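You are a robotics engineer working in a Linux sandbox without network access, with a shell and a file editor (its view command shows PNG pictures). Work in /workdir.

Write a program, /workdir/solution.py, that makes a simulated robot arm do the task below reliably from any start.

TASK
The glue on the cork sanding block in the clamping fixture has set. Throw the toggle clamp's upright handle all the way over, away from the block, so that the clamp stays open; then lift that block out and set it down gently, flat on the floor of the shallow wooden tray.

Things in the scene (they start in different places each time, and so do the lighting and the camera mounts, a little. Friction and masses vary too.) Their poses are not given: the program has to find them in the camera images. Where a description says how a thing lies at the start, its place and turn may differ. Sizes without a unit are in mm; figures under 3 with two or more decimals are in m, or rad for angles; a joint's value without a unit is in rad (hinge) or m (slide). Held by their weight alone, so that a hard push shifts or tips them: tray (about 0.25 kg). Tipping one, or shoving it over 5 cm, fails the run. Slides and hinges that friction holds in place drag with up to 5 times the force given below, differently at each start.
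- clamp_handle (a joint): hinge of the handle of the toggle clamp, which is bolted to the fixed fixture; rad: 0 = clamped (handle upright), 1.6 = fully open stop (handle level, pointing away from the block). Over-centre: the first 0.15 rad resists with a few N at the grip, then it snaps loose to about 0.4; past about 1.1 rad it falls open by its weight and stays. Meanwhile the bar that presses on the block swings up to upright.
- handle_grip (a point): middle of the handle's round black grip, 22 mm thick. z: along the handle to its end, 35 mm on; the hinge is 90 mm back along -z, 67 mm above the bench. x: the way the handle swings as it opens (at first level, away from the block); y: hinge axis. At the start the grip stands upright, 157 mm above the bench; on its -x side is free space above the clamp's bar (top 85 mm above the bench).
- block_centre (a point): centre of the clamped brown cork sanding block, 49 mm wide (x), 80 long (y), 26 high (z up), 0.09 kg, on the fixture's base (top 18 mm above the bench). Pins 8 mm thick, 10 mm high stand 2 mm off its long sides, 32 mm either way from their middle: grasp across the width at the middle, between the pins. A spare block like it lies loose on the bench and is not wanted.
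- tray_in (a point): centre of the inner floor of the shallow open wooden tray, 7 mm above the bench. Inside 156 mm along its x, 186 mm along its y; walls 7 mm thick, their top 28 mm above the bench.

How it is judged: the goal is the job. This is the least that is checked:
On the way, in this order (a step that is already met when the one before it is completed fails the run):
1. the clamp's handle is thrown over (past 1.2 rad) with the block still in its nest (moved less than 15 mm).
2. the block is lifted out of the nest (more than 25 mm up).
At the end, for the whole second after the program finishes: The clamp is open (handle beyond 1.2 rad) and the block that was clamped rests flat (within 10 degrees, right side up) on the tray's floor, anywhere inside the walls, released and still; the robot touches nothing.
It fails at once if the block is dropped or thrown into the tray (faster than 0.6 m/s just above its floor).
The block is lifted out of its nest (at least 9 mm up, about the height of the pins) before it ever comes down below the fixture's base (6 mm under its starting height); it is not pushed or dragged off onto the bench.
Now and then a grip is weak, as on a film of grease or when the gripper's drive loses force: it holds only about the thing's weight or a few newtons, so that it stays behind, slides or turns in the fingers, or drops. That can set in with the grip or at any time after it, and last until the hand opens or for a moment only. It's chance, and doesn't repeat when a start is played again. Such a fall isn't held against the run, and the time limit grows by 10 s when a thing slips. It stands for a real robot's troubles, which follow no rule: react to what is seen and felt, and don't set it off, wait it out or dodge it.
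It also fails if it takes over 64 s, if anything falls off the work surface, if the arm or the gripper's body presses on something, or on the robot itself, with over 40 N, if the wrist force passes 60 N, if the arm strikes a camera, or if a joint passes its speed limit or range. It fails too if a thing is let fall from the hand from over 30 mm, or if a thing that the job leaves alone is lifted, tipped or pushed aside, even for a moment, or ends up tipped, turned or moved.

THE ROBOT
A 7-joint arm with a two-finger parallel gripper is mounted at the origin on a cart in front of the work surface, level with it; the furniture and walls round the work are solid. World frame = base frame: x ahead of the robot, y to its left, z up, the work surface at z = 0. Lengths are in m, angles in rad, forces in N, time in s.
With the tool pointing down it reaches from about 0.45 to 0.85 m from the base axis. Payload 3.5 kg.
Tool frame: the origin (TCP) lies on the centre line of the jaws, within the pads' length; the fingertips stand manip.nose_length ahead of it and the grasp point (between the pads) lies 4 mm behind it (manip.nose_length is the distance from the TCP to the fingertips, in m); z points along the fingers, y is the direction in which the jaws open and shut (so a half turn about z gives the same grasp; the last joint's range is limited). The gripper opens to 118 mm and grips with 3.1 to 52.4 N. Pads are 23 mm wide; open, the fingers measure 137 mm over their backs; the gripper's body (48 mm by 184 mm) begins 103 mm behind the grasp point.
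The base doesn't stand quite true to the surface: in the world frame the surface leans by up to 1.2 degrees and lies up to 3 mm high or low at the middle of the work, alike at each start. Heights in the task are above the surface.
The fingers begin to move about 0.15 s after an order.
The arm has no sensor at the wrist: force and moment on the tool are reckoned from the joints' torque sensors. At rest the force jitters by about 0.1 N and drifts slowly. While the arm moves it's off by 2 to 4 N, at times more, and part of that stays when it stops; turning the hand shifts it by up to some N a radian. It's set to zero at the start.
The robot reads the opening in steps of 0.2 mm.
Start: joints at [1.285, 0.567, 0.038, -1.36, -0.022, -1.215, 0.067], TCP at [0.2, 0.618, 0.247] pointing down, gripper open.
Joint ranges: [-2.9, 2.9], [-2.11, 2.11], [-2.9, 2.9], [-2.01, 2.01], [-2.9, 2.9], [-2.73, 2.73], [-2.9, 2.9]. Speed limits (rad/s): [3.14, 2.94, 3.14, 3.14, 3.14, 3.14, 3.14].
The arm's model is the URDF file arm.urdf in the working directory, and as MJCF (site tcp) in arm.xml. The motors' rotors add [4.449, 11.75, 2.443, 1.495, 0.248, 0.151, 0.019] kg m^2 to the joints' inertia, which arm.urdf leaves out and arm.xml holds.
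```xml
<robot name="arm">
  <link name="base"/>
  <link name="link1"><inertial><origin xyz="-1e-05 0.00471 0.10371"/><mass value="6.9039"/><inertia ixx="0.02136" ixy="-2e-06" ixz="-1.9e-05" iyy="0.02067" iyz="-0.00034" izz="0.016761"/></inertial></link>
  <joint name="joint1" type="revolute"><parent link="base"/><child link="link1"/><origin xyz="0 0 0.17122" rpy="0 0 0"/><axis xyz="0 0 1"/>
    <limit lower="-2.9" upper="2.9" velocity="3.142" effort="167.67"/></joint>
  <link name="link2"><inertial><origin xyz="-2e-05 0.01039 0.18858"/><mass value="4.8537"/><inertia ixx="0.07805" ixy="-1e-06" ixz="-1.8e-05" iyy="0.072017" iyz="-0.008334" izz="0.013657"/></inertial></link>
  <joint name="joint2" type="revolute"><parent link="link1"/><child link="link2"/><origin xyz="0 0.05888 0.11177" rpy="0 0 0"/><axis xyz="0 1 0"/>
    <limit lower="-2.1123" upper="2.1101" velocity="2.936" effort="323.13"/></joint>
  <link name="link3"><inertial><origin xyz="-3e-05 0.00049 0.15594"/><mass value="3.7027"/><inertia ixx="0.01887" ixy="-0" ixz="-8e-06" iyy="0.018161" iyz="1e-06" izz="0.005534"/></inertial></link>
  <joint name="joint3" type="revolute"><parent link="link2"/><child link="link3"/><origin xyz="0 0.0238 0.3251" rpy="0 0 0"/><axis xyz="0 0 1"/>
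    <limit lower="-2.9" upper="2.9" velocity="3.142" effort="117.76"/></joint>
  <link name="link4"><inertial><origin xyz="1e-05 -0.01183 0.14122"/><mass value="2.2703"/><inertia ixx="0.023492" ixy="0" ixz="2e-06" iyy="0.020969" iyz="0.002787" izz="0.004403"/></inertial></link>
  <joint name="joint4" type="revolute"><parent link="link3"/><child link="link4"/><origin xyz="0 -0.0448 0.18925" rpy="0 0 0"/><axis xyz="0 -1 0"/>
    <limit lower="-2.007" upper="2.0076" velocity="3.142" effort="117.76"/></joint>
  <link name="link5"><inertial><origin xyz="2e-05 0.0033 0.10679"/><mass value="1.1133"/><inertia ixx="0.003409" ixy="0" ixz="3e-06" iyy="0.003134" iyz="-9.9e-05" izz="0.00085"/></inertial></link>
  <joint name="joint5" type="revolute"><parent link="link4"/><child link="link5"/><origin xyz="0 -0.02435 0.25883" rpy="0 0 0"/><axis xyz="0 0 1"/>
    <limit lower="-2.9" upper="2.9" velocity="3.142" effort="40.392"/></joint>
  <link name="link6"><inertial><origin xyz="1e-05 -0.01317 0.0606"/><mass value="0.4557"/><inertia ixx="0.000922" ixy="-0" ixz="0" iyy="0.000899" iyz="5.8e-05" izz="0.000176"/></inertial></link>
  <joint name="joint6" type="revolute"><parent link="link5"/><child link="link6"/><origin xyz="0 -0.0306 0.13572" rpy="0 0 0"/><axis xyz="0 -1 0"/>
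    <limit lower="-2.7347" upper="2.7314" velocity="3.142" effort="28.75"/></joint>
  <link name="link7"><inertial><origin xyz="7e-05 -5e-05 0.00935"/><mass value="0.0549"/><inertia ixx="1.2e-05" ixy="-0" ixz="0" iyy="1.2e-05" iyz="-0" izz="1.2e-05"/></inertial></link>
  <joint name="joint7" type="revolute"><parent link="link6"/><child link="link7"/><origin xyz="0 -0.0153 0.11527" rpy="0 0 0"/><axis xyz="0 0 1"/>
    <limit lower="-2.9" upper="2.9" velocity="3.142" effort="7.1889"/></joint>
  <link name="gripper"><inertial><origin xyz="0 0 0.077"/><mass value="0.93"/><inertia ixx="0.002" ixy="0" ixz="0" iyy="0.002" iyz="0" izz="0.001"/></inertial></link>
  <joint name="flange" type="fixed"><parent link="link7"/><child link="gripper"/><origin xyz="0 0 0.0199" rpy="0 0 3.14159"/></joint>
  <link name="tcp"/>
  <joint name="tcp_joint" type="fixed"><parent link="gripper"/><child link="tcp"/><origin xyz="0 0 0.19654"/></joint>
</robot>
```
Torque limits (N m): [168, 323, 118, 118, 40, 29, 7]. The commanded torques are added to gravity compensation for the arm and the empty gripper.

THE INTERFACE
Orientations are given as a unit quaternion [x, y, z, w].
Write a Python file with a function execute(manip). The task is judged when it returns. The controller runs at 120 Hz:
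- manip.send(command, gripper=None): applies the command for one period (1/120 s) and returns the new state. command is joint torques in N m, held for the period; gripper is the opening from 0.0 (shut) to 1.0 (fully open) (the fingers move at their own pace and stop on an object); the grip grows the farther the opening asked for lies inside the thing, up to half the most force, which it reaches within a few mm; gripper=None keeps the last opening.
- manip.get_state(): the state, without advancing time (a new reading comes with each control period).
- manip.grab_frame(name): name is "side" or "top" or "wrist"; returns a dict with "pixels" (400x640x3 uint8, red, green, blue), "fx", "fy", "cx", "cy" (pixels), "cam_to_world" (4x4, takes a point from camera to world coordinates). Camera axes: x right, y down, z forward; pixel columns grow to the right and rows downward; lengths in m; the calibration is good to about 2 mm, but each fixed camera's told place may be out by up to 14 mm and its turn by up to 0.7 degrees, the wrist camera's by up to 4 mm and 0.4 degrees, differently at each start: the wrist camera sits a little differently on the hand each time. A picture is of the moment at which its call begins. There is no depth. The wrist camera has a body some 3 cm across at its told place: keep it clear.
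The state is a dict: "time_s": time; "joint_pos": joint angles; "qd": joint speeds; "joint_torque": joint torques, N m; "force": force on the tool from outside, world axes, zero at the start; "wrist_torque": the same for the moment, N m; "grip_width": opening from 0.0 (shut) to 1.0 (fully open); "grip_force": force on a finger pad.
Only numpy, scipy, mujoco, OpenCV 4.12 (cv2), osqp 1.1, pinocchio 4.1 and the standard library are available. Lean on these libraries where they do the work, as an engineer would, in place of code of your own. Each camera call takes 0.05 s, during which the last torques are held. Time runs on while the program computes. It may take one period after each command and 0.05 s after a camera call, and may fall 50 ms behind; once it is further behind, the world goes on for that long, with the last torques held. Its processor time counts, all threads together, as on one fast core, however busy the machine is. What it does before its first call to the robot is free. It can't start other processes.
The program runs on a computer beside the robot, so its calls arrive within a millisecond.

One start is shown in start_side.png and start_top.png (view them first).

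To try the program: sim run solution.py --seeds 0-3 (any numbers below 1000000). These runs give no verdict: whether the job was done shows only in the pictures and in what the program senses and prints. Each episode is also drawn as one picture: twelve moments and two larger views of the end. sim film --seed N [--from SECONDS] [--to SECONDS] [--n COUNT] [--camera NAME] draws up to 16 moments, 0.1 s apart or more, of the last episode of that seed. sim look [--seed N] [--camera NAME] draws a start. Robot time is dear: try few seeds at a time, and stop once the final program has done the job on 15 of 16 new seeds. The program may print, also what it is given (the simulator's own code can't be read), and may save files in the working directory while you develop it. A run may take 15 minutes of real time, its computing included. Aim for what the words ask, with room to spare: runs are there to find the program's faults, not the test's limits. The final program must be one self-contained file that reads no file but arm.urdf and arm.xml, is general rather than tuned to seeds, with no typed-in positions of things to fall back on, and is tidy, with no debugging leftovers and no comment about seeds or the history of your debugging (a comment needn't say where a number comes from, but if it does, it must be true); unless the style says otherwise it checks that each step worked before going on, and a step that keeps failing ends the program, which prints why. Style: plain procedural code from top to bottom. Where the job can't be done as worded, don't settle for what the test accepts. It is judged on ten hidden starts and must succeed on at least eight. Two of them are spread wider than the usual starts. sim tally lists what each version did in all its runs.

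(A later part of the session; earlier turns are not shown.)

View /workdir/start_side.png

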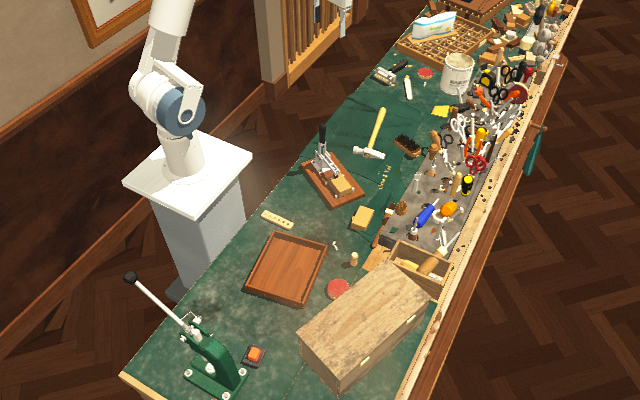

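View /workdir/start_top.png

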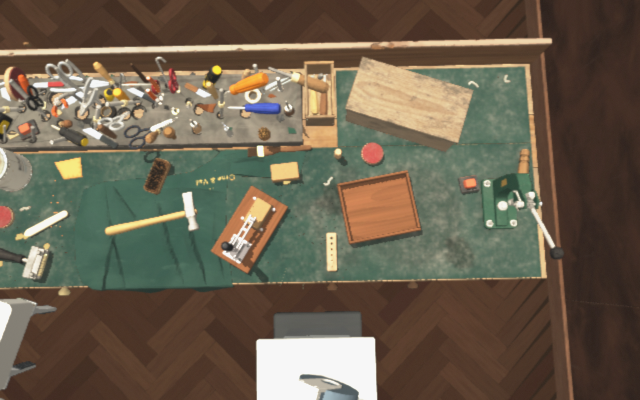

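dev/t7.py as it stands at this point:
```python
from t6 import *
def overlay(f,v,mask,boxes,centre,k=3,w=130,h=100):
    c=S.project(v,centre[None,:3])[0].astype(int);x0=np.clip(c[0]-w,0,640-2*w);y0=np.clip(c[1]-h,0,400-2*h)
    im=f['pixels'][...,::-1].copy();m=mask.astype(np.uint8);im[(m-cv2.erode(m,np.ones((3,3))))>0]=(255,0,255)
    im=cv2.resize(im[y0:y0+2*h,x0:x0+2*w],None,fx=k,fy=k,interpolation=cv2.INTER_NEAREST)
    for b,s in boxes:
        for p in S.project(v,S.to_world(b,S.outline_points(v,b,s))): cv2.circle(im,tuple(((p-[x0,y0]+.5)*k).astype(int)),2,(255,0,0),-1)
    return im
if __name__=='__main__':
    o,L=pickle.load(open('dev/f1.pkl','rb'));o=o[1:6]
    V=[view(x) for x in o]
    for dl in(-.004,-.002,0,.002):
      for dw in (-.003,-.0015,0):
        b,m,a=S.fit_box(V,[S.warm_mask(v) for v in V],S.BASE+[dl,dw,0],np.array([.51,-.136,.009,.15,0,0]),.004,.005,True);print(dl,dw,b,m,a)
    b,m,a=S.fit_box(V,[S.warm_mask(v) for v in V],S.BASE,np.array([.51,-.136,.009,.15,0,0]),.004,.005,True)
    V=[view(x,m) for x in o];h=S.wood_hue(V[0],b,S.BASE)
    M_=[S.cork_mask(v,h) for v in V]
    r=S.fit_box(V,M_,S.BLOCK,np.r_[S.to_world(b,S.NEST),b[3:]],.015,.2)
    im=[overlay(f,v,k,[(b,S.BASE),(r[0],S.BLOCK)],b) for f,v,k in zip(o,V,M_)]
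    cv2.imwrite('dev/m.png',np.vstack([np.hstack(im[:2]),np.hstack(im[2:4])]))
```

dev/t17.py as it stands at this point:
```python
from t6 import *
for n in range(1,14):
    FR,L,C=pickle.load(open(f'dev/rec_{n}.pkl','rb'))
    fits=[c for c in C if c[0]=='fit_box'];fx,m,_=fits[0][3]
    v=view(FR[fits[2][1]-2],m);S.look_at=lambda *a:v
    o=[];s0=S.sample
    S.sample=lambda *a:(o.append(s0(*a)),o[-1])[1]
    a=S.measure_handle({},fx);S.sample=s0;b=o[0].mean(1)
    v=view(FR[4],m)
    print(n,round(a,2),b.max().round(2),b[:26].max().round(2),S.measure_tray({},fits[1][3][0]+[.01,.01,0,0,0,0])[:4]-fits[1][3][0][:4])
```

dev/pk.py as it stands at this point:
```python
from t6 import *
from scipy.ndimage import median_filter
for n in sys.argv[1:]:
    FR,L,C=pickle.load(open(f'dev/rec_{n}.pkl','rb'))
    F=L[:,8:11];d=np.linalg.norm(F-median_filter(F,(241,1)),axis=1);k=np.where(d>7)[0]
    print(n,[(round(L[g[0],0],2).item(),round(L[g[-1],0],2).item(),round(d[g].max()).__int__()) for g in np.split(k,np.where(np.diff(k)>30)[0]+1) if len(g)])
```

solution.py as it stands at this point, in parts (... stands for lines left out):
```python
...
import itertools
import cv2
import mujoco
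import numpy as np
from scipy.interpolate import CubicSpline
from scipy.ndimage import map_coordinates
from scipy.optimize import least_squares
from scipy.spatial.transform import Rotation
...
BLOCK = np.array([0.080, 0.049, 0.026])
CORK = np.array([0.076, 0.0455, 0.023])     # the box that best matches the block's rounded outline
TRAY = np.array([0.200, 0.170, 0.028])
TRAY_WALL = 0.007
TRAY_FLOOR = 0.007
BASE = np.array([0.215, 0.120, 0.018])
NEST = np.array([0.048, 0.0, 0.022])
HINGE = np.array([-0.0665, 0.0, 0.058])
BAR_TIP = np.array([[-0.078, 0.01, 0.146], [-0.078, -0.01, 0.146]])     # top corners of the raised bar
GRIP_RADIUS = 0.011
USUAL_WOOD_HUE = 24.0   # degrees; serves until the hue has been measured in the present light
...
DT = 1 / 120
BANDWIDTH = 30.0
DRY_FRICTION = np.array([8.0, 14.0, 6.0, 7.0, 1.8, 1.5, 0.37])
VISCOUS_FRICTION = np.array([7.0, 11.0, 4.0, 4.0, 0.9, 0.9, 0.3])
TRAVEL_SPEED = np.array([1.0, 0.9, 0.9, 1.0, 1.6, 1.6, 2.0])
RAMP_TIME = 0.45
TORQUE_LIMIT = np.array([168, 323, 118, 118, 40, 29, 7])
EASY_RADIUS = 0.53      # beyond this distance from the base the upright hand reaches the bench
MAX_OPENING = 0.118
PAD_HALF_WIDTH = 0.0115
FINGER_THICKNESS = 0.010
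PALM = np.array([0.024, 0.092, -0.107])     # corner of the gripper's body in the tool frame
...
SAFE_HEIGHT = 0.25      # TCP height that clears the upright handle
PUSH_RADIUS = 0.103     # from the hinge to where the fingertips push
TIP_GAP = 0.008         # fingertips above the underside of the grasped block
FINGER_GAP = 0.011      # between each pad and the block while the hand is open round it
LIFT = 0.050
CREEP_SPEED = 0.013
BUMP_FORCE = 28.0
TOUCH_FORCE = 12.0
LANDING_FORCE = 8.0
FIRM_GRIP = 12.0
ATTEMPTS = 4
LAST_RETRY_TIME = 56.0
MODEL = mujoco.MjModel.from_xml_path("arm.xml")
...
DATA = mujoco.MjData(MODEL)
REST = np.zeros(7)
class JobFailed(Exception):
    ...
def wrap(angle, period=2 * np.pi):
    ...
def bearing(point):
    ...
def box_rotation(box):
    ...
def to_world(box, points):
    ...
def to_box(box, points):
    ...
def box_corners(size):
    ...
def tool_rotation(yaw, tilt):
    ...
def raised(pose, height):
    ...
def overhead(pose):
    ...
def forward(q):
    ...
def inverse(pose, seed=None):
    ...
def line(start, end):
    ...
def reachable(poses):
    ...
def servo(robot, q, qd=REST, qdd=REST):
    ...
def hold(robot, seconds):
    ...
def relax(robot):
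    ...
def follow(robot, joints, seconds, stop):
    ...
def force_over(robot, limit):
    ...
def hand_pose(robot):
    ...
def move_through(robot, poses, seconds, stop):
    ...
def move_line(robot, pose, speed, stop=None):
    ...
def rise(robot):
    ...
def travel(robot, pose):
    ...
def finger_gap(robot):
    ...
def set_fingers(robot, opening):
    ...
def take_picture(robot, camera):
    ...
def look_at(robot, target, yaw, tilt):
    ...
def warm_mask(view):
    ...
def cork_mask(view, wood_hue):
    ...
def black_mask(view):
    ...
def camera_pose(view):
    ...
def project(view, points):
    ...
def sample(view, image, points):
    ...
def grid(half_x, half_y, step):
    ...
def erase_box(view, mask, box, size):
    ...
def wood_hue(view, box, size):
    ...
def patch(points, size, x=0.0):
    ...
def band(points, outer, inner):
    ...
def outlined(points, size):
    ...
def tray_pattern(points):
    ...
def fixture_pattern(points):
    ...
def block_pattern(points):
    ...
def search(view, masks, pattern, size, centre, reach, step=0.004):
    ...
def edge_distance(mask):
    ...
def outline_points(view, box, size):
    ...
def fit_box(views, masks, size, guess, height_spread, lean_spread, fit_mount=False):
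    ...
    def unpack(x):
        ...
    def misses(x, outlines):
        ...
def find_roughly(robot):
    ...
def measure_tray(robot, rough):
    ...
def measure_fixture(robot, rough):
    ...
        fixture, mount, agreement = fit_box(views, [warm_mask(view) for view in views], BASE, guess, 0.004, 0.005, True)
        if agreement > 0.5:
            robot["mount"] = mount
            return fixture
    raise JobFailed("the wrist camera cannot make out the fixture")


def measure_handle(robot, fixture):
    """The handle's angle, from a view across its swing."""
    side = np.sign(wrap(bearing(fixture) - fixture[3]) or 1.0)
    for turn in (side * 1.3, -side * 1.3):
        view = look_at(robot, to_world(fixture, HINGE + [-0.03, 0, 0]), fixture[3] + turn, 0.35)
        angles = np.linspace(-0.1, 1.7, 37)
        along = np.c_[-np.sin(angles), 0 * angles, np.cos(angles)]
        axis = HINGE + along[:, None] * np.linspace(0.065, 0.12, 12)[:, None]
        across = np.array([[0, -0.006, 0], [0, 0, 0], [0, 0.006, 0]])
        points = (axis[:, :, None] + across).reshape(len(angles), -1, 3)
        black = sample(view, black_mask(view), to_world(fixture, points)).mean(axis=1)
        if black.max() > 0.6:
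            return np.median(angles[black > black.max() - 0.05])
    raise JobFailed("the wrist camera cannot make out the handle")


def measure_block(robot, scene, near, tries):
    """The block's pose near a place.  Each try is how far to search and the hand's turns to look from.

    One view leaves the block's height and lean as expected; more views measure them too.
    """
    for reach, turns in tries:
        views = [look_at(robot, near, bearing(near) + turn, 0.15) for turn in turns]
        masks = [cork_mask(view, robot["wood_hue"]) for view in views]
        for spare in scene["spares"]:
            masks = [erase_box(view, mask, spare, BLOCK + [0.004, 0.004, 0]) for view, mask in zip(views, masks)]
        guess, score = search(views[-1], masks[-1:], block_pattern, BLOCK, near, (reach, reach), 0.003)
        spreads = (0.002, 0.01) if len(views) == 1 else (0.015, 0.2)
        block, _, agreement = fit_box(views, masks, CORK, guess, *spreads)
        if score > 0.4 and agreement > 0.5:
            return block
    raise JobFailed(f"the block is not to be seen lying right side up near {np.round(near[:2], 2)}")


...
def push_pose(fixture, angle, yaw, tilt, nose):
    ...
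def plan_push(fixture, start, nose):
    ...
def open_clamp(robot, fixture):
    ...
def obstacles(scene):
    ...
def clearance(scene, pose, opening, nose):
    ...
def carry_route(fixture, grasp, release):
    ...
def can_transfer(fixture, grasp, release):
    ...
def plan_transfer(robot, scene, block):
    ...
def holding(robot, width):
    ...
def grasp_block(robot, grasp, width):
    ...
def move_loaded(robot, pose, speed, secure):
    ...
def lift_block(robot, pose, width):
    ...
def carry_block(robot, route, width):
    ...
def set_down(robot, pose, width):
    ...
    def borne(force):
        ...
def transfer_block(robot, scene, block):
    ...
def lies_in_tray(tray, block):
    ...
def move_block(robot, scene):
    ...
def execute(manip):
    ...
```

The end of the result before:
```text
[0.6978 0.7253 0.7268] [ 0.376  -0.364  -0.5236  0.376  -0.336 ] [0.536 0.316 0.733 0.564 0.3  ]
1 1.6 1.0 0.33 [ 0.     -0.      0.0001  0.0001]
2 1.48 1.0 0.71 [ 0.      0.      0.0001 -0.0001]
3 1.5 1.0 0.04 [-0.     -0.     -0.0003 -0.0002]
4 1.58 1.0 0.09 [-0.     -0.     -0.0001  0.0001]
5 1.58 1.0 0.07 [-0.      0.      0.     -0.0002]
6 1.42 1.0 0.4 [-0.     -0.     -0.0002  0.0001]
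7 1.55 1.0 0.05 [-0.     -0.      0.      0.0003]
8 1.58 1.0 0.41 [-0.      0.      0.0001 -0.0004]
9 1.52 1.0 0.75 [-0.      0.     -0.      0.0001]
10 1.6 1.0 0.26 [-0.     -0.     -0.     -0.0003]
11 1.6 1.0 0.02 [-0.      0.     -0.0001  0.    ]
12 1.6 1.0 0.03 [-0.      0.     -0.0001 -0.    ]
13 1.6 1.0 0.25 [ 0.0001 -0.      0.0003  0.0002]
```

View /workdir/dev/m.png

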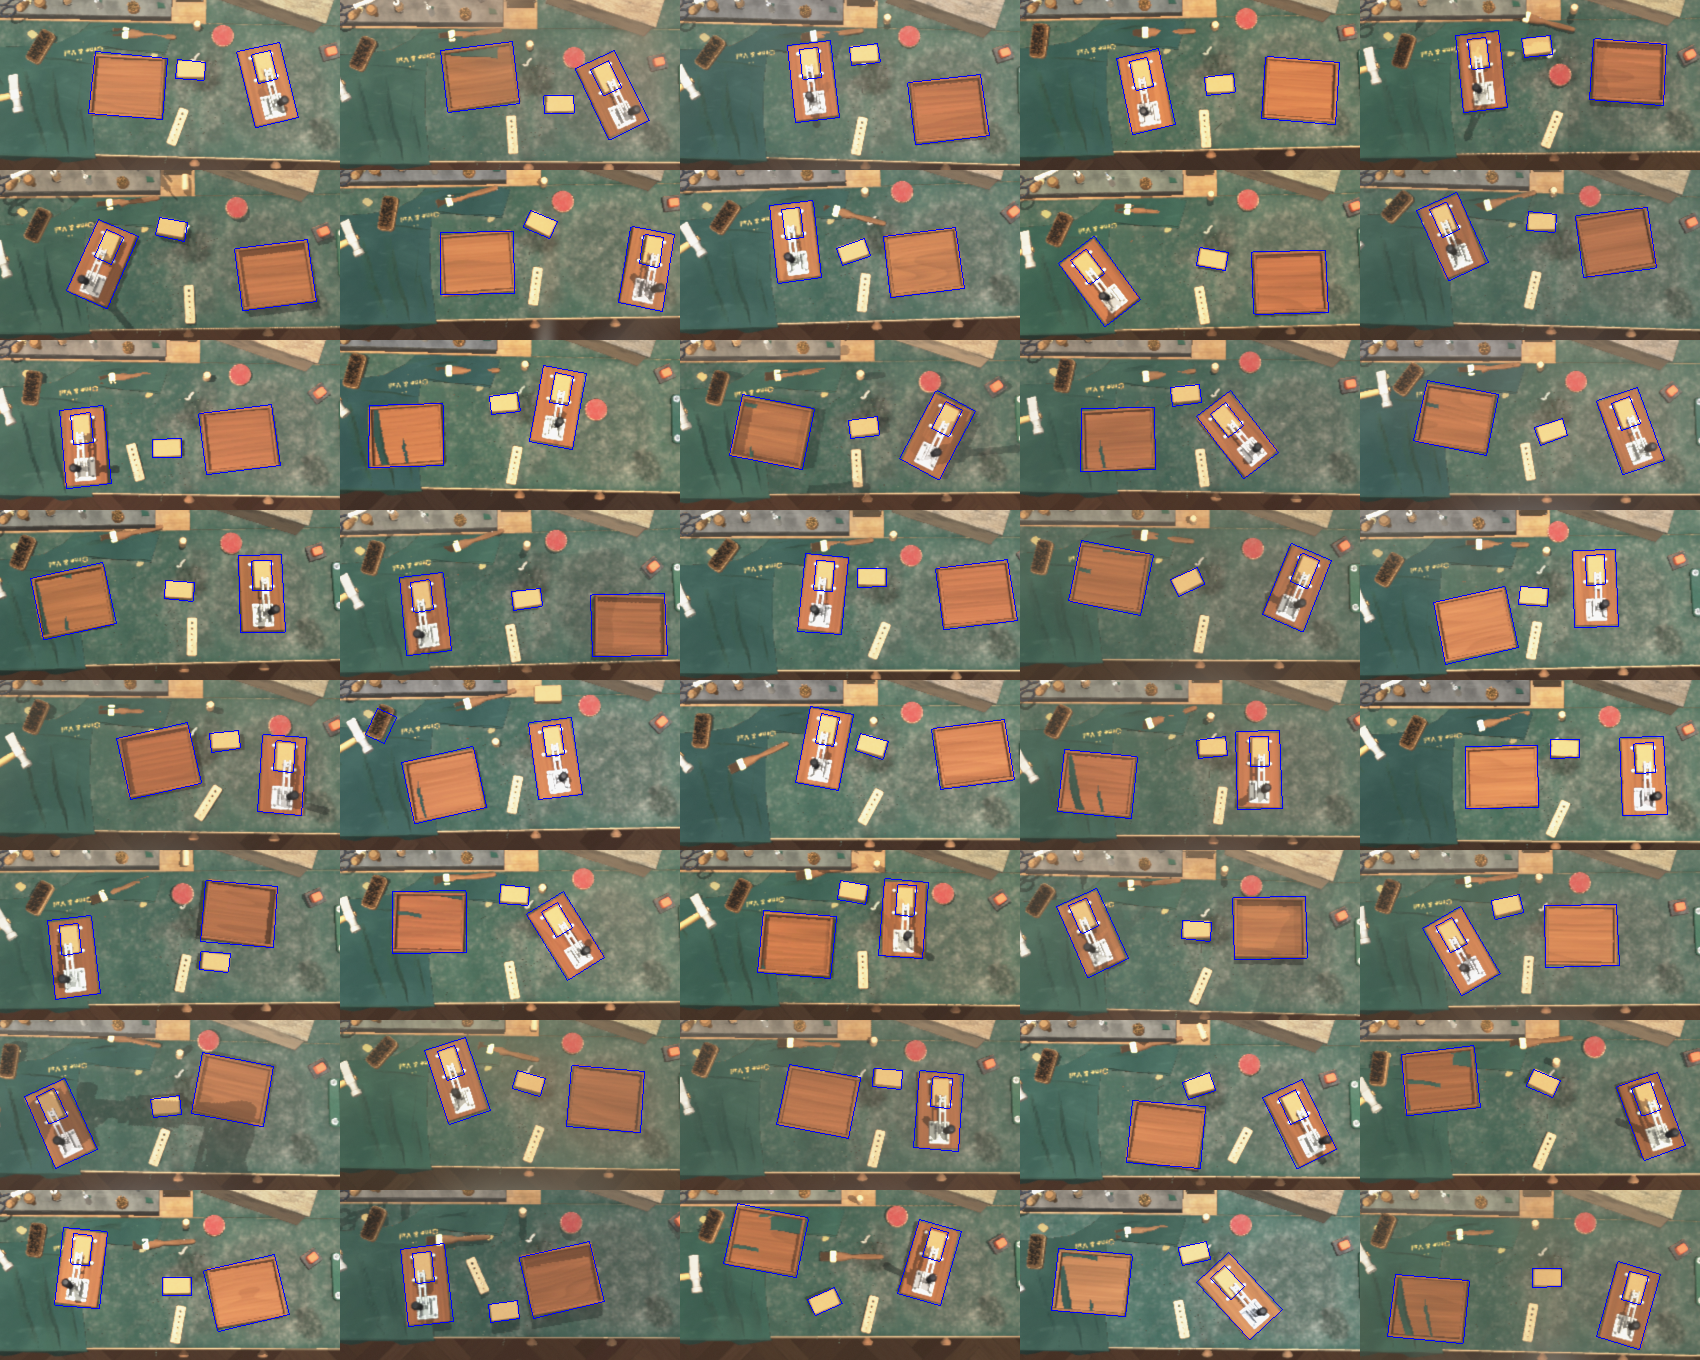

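```bash
cd /workdir; cat > dev/t18.py <<'E'
from t7 import *
ims=[]
for n in (2,9,8,6):
    FR,L,C=pickle.load(open(f'dev/rec_{n}.pkl','rb'))
    fits=[c for c in C if c[0]=='fit_box'];fx,m,_=fits[0][3];f=FR[fits[2][1]-2]
    v=view(f,m);ims.append(overlay(f,v,S.black_mask(v),[],S.to_world(fx,S.HINGE-[.06,0,0]),3,130,100))
    S.look_at=lambda *a:v;o=[];s0=S.sample
    S.sample=lambda a,b,c:(o.append((s0(a,b,c),s0(a,a['value'],c))),o[-1][0])[1]
    S.measure_handle({},fx);S.sample=s0;print(o[0][0].mean(1)[16:].round(2),o[0][1].mean(1)[16:].round(2),sep='\n')
cv2.imwrite('dev/m.png',np.vstack([np.hstack(ims[:2]),np.hstack(ims[2:])]))
E
python3 dev/t18.py
```

View /workdir/dev/m.png

```text
[0.03 0.08 0.15 0.2  0.31 0.4  0.45 0.56 0.67 0.71 0.74 0.86 0.85 0.97 1.   1.   1.   1.   0.99 0.84 0.83]
[0.28 0.27 0.27 0.28 0.28 0.3  0.3  0.3  0.28 0.26 0.24 0.22 0.19 0.16 0.12 0.12 0.11 0.12 0.18 0.19 0.25]
[0.19 0.37 0.38 0.42 0.47 0.48 0.59 0.6  0.65 0.75 0.79 0.88 0.86 0.9  1.   1.   1.   1.   1.   1.   0.76]
[0.39 0.36 0.35 0.35 0.34 0.34 0.34 0.34 0.33 0.32 0.31 0.29 0.27 0.25 0.24 0.19 0.18 0.17 0.16 0.2  0.23]
[0.   0.   0.   0.   0.   0.05 0.   0.02 0.02 0.09 0.1  0.2  0.33 0.41 0.58 0.72 0.97 1.   1.   1.   0.85]
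[0.4  0.39 0.37 0.36 0.35 0.34 0.32 0.31 0.31 0.3  0.28 0.27 0.26 0.25 0.24 0.22 0.18 0.17 0.15 0.14 0.17]
[0.   0.01 0.   0.   0.   0.03 0.06 0.08 0.14 0.28 0.39 0.57 0.69 0.96 1.   1.   1.   0.94 0.78 0.61 0.49]
[0.4  0.39 0.37 0.36 0.35 0.33 0.32 0.3  0.28 0.26 0.25 0.23 0.22 0.19 0.17 0.16 0.15 0.15 0.19 0.19 0.22]
```

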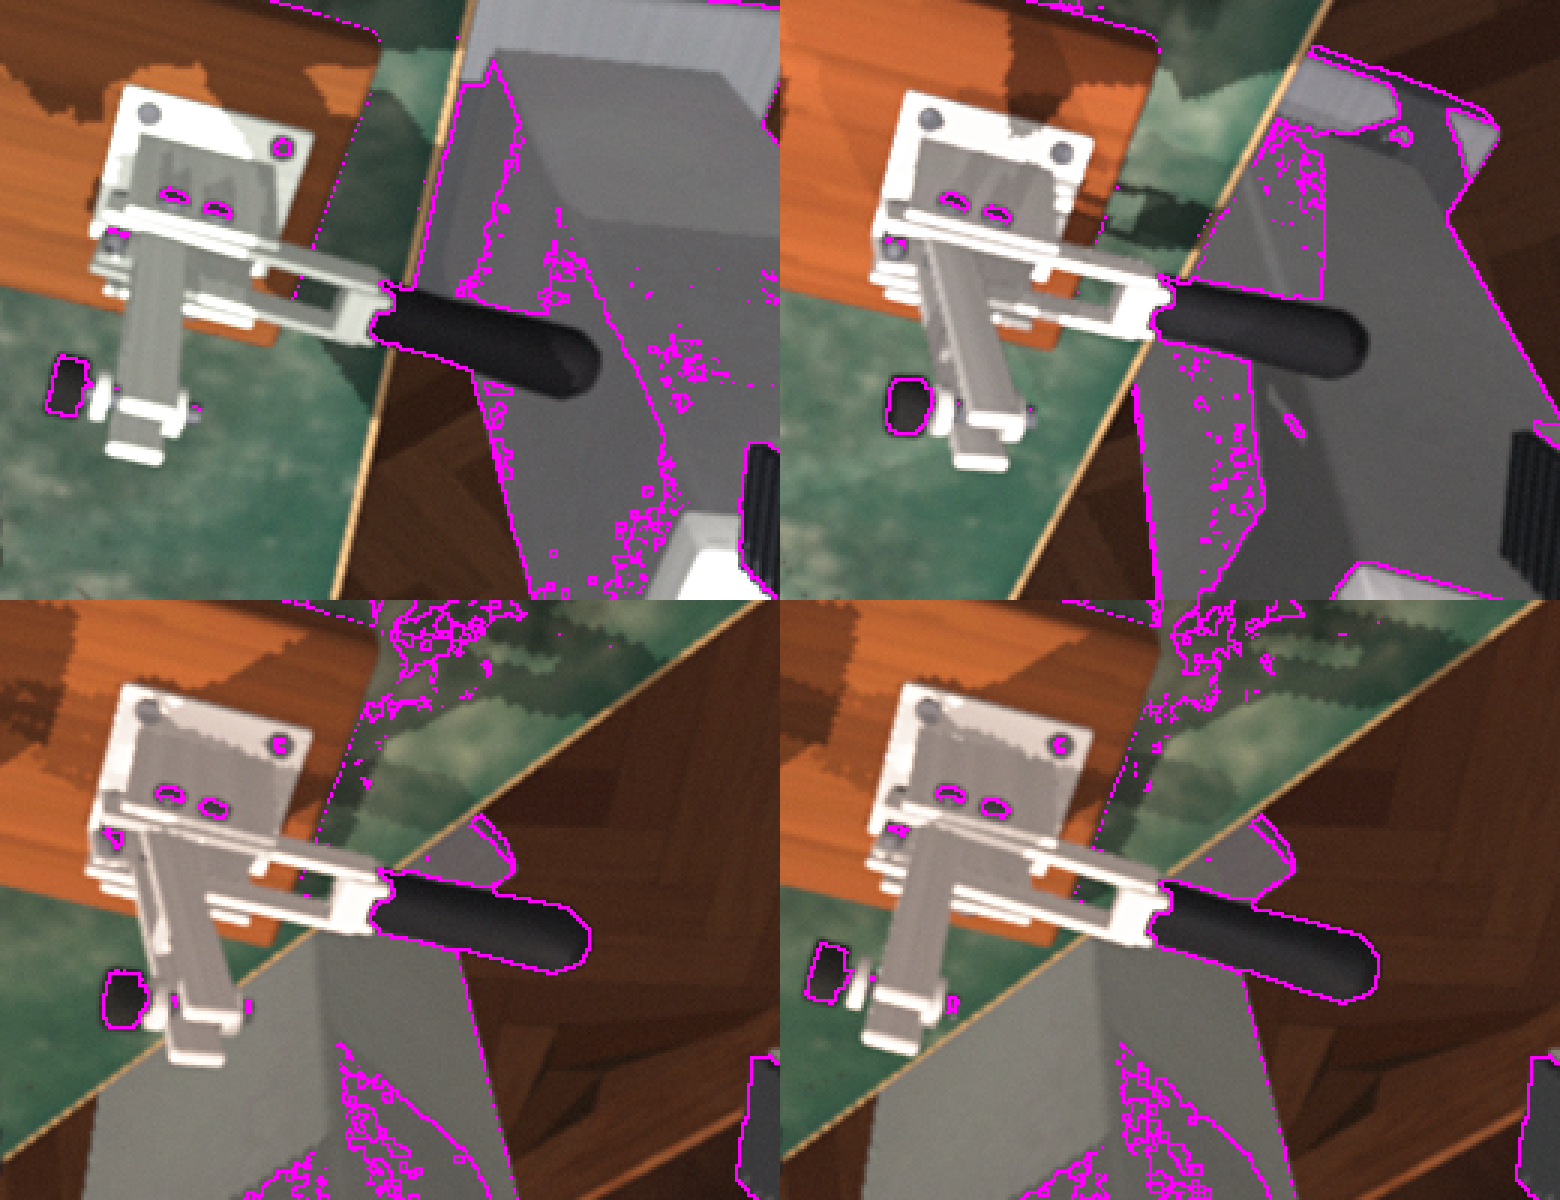

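```bash
cd /workdir; python3 - <<'E'
s=open('solution.py').read()
def between(a,b,new):
    global s
    i=s.index(a);j=s.index(b,i);s=s[:i]+new+s[j:]
between("def measure_handle","def measure_block",'''def measure_handle(robot, fixture):
    """The handle's angle, from a view across its swing: where the grip would cover the blackest pixels."""
    angles = np.linspace(-0.1, 1.7, 37)
    along = np.c_[-np.sin(angles), np.zeros_like(angles), np.cos(angles)]
    axes = HINGE + along[:, None] * np.linspace(0.065, 0.12, 12)[:, None]
    grips = to_world(fixture, np.hstack([axes + [0, across, 0] for across in (-0.006, 0, 0.006)]))
    side = np.copysign(1, wrap(bearing(fixture) - fixture[3]))
    for turn in (side * 1.3, -side * 1.3):
        view = look_at(robot, to_world(fixture, HINGE + [-0.03, 0, 0]), fixture[3] + turn, 0.35)
        blackness = sample(view, black_mask(view) * (1 - view["value"]), grips).mean(axis=1)
        if blackness.max() > 0.5:
            return np.median(angles[blackness > blackness.max() - 0.02])
    raise JobFailed("the wrist camera cannot make out the handle")


''')
open('solution.py','w').write(s)
E
python3 dev/t17.py | cut -c1-20; sim run solution.py --seeds 100-107
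```

```text
1 1.62 0.87 0.24 [ 0
2 1.48 0.89 0.51 [ 0
3 1.5 0.85 0.04 [-0.
4 1.58 0.79 0.06 [-0
5 1.58 0.78 0.05 [-0
6 1.48 0.85 0.25 [-0
7 1.58 0.83 0.04 [-0
8 1.62 0.86 0.25 [-0
9 1.58 0.84 0.52 [-0
10 1.6 0.9 0.16 [-0.
11 1.6 0.82 0.01 [-0
12 1.65 0.81 0.02 [-
13 1.6 0.91 0.16 [ 0
seed 100: ran (31.07 s, 0.79 s of it while the program computed)
  peaks (forces smoothed over 0.04 s; joint_speed as a share of its limit): {'wrist_N': 22.01, 'joint_speed': 0.64}
  printed:
    the handle stands at 1.60 rad
    done: the clamp is open and the block lies in the tray
seed 101: ran (31.51 s, 0.8 s of it while the program computed)
  peaks (forces smoothed over 0.04 s; joint_speed as a share of its limit): {'wrist_N': 15.93, 'joint_speed': 0.64}
  printed:
    the handle stands at 1.58 rad
    done: the clamp is open and the block lies in the tray
seed 102: ran (31.28 s, 0.74 s of it while the program computed)
  peaks (forces smoothed over 0.04 s; joint_speed as a share of its limit): {'wrist_N': 17.19, 'joint_speed': 0.65}
  printed:
    the handle stands at 1.62 rad
    done: the clamp is open and the block lies in the tray
seed 103: ran (33.4 s, 0.79 s of it while the program computed)
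  peaks (forces smoothed over 0.04 s; joint_speed as a share of its limit): {'wrist_N': 13.55, 'joint_speed': 0.64}
  printed:
    the handle stands at 1.60 rad
    done: the clamp is open and the block lies in the tray
seed 104: ran (33.22 s, 0.72 s of it while the program computed)
  peaks (forces smoothed over 0.04 s; joint_speed as a share of its limit): {'wrist_N': 10.42, 'joint_speed': 0.65}
  printed:
    the handle stands at 1.60 rad
    done: the clamp is open and the block lies in the tray
seed 105: ran (49.71 s, 0.72 s of it while the program computed)
  peaks (forces smoothed over 0.04 s; joint_speed as a share of its limit): {'wrist_N': 30.7, 'joint_speed': 0.65}
  printed:
    the handle stands at 1.65 rad
    the grip gave way on lifting
    the grip gave way on lifting
    done: the clamp is open and the block lies in the tray
seed 106: ran (31.76 s, 0.76 s of it while the program computed)
  peaks (forces smoothed over 0.04 s; joint_speed as a share of its limit): {'wrist_N': 27.16, 'joint_speed': 0.64}
  printed:
    the handle stands at 1.58 rad
    done: the clamp is open and the block lies in the tray
seed 107: ran (31.0 s, 0.78 s of it while the program computed)
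  peaks (forces smoothed over 0.04 s; joint_speed as a share of its limit): {'wrist_N': 13.47, 'joint_speed': 0.64}
  printed:
    the handle stands at 1.62 rad
    done: the clamp is open and the block lies in the tray
seed 100 drawn, picture: /workdir/pics/film_25_100.png
seed 101 drawn, picture: /workdir/pics/film_25_101.png
seed 102 drawn, picture: /workdir/pics/film_25_102.png
seed 103 drawn, picture: /workdir/pics/film_25_103.png
seed 104 drawn, picture: /workdir/pics/film_25_104.png
seed 105 drawn, picture: /workdir/pics/film_25_105.png
seed 106 drawn, picture: /workdir/pics/film_25_106.png
seed 107 drawn, picture: /workdir/pics/film_25_107.png
8 run
```

View /workdir/pics/film_25_105.png

```bash
cd /workdir; sim film --seed 105 --from 17.5 --to 30 --n 16 --camera wrist; cp $(ls -t pics/part*105* | head -1) dev/m.png; sim run dev/run.py --seeds 105-106 | cut -c1-150; python3 dev/pk.py 14 15
```

View /workdir/dev/m.png

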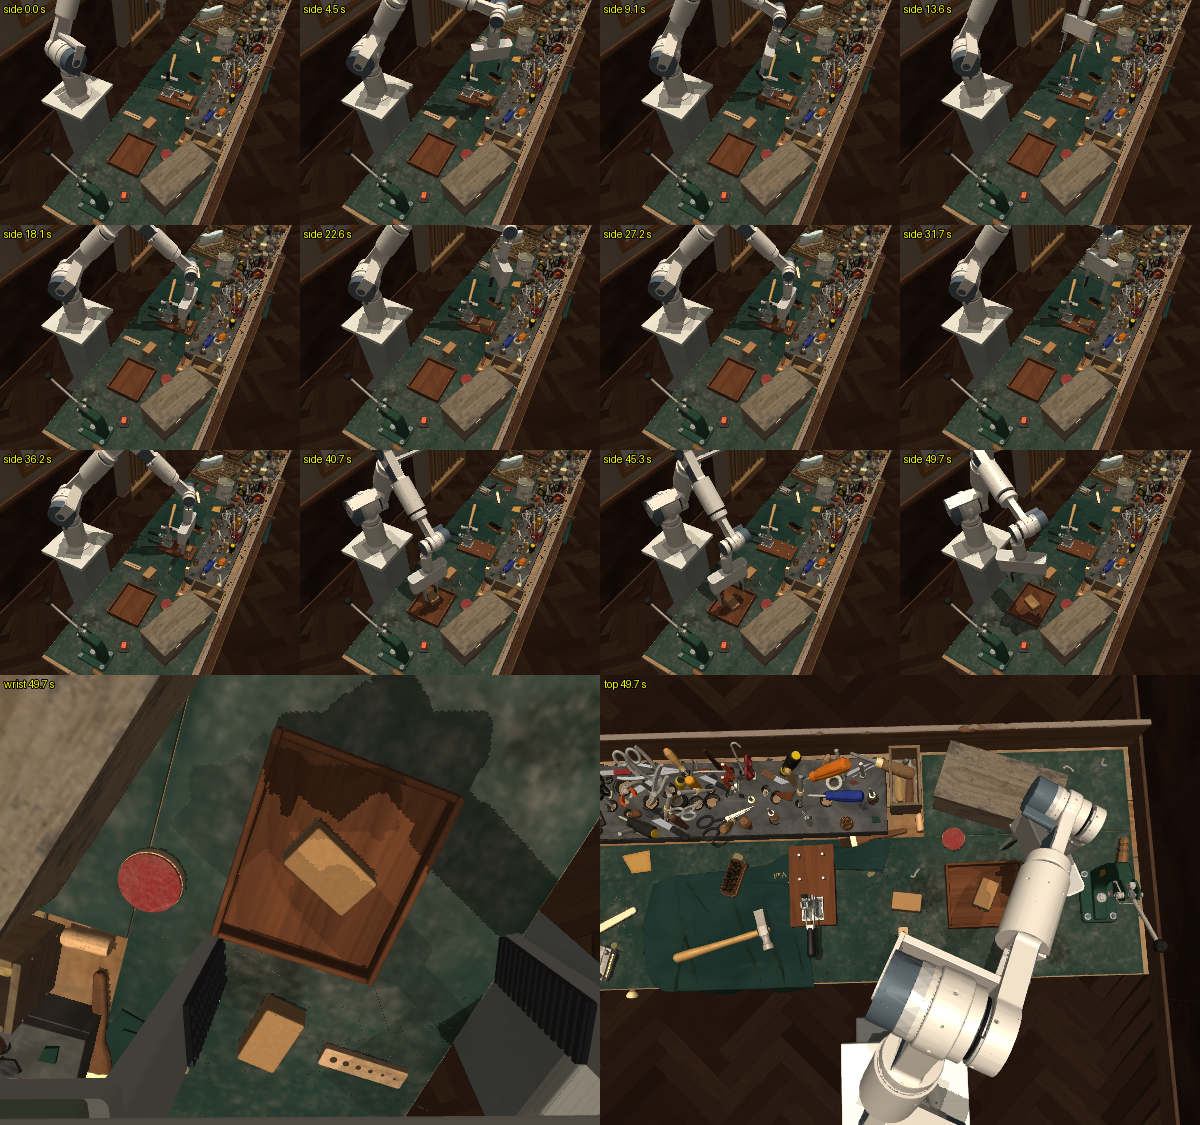

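```text
picture: /workdir/pics/part_1_105.png
seed 105: ran (43.32 s, 0.79 s of it while the program computed)
  peaks (forces smoothed over 0.04 s; joint_speed as a share of its limit): {'wrist_N': 16.95, 'joint_speed': 0.65}
  printed:
    score 0.87; score 0.76; score 0.85; score 0.84; 4.2-4.2 fit_box (([0.5577, 0.2258, 0.0062, 0.0332, 0.0002, 0.0002]), ([-0.0028, -0.0004, -0.0019, 
    score 0.86; 5.7-5.7 fit_box (([ 0.5201, -0.2241,  0.0198, -1.5493, -0.0002, -0.0002]), ([-0.0028, -0.0004, -0.0019,  0.0001, -0.0013, -0.0005]), (
    5.7-5.7 fit_box (([ 0.5168, -0.2092,  0.0139, -0.0121,  0.    , -0.    ]), ([-0.0028, -0.0004, -0.0019,  0.0001, -0.0013, -0.0005]), (0.1704545454
    push tilt 0.25 end 1.63 0.0039999749999999334
    the handle stands at 1.65 rad
    score 0.85; 14.5-14.5 fit_box (([ 0.6067,  0.2284,  0.0289, -3.1054, -0.0001, -0.0006]), ([-0.0028, -0.0004, -0.0019,  0.0001, -0.0013, -0.0005]),
    14.5-14.5 plan_transfer (([0.6067, 0.2284, 0.0319, 0.0362, 0.0001]), ([ 0.5201, -0.2241,  0.0288, -0.4068,  0.    ]), (0.049)) cpu 0.00
    14.5-18.4 grasp_block True 
    18.4-19.3 lift_block False 
    the grip gave way on lifting
    19.3-22.3 set_down None 
    score 0.81; 26.4-26.4 fit_box (([ 0.6056,  0.228 ,  0.0281, -3.0924,  0.0034,  0.0521]), ([-0.0028, -0.0004, -0.0019,  0.0001, -0.0013, -0.0005]),
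    26.4-26.4 plan_transfer (([ 0.6056,  0.228 ,  0.0311,  0.0492, -0.0034]), ([ 0.5201, -0.2241,  0.0288, -0.4068,  0.    ]), (0.049)) cpu 0.00
    26.4-30.3 grasp_block True 
    30.3-31.6 lift_block True 
    31.6-34.3 carry_block True 
    34.3-38.0 set_down None 
    score 0.82; 41.9-41.9 fit_box (([ 0.5198, -0.2245,  0.0257, -0.4127, -0.0149, -0.007 ]), ([-0.0028, -0.0004, -0.0019,  0.0001, -0.0013, -0.0005]),
    done: the clamp is open and the block lies in the tray
    rec 15
seed 106: ran (31.76 s, 0.7 s of it while the program computed)
  peaks (forces smoothed over 0.04 s; joint_speed as a share of its limit): {'wrist_N': 24.56, 'joint_speed': 0.64}
  printed:
    score 0.86; score 0.75; score 0.87; score 0.76; 5.1-5.1 fit_box (([ 0.4673, -0.2903,  0.0142,  0.2495,  0.0001, -0.0004]), ([-0.0001, -0.0007,  0.
    score 0.88; 6.9-6.9 fit_box (([ 0.4658,  0.11  ,  0.015 , -1.6964, -0.0001, -0.0005]), ([-0.0001, -0.0007,  0.0013,  0.0013,  0.0003,  0.0008]), (
    6.9-6.9 fit_box (([ 0.4703,  0.1103,  0.0139, -0.0877,  0.0004, -0.0004]), ([-0.0001, -0.0007,  0.0013,  0.0013,  0.0003,  0.0008]), (0.0681818181
    push tilt 0.25 end 1.63 0.0
    the handle stands at 1.60 rad
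    score 0.83; 15.4-15.4 fit_box (([ 0.5136, -0.2786,  0.0363, -2.9019, -0.0008,  0.0008]), ([-0.0001, -0.0007,  0.0013,  0.0013,  0.0003,  0.0008]),
    15.4-15.4 plan_transfer (([ 0.5136, -0.2786,  0.0404,  0.2397,  0.1008]), ([0.4658, 0.11  , 0.0251, 0.2318, 0.1   ]), (0.049)) cpu 0.00
    15.4-19.3 grasp_block True 
    19.3-20.4 lift_block True 
    20.4-22.8 carry_block True 
    22.8-26.5 set_down None 
    score 0.85; 30.3-30.3 fit_box (([ 0.4655,  0.1099,  0.0207, -2.9108,  0.0262,  0.0223]), ([-0.0001, -0.0007,  0.0013,  0.0013,  0.0003,  0.0008]),
    done: the clamp is open and the block lies in the tray
    rec 14
seed 105 drawn, picture: /workdir/pics/film_27_105.png
seed 106 drawn, picture: /workdir/pics/film_27_106.png
2 run
14 [(12.6, 12.72, 13), (26.33, 26.61, 27)]
15 [(11.62, 11.74, 14), (13.73, 13.84, 7), (22.16, 22.42, 16), (37.88, 38.15, 20)]
```

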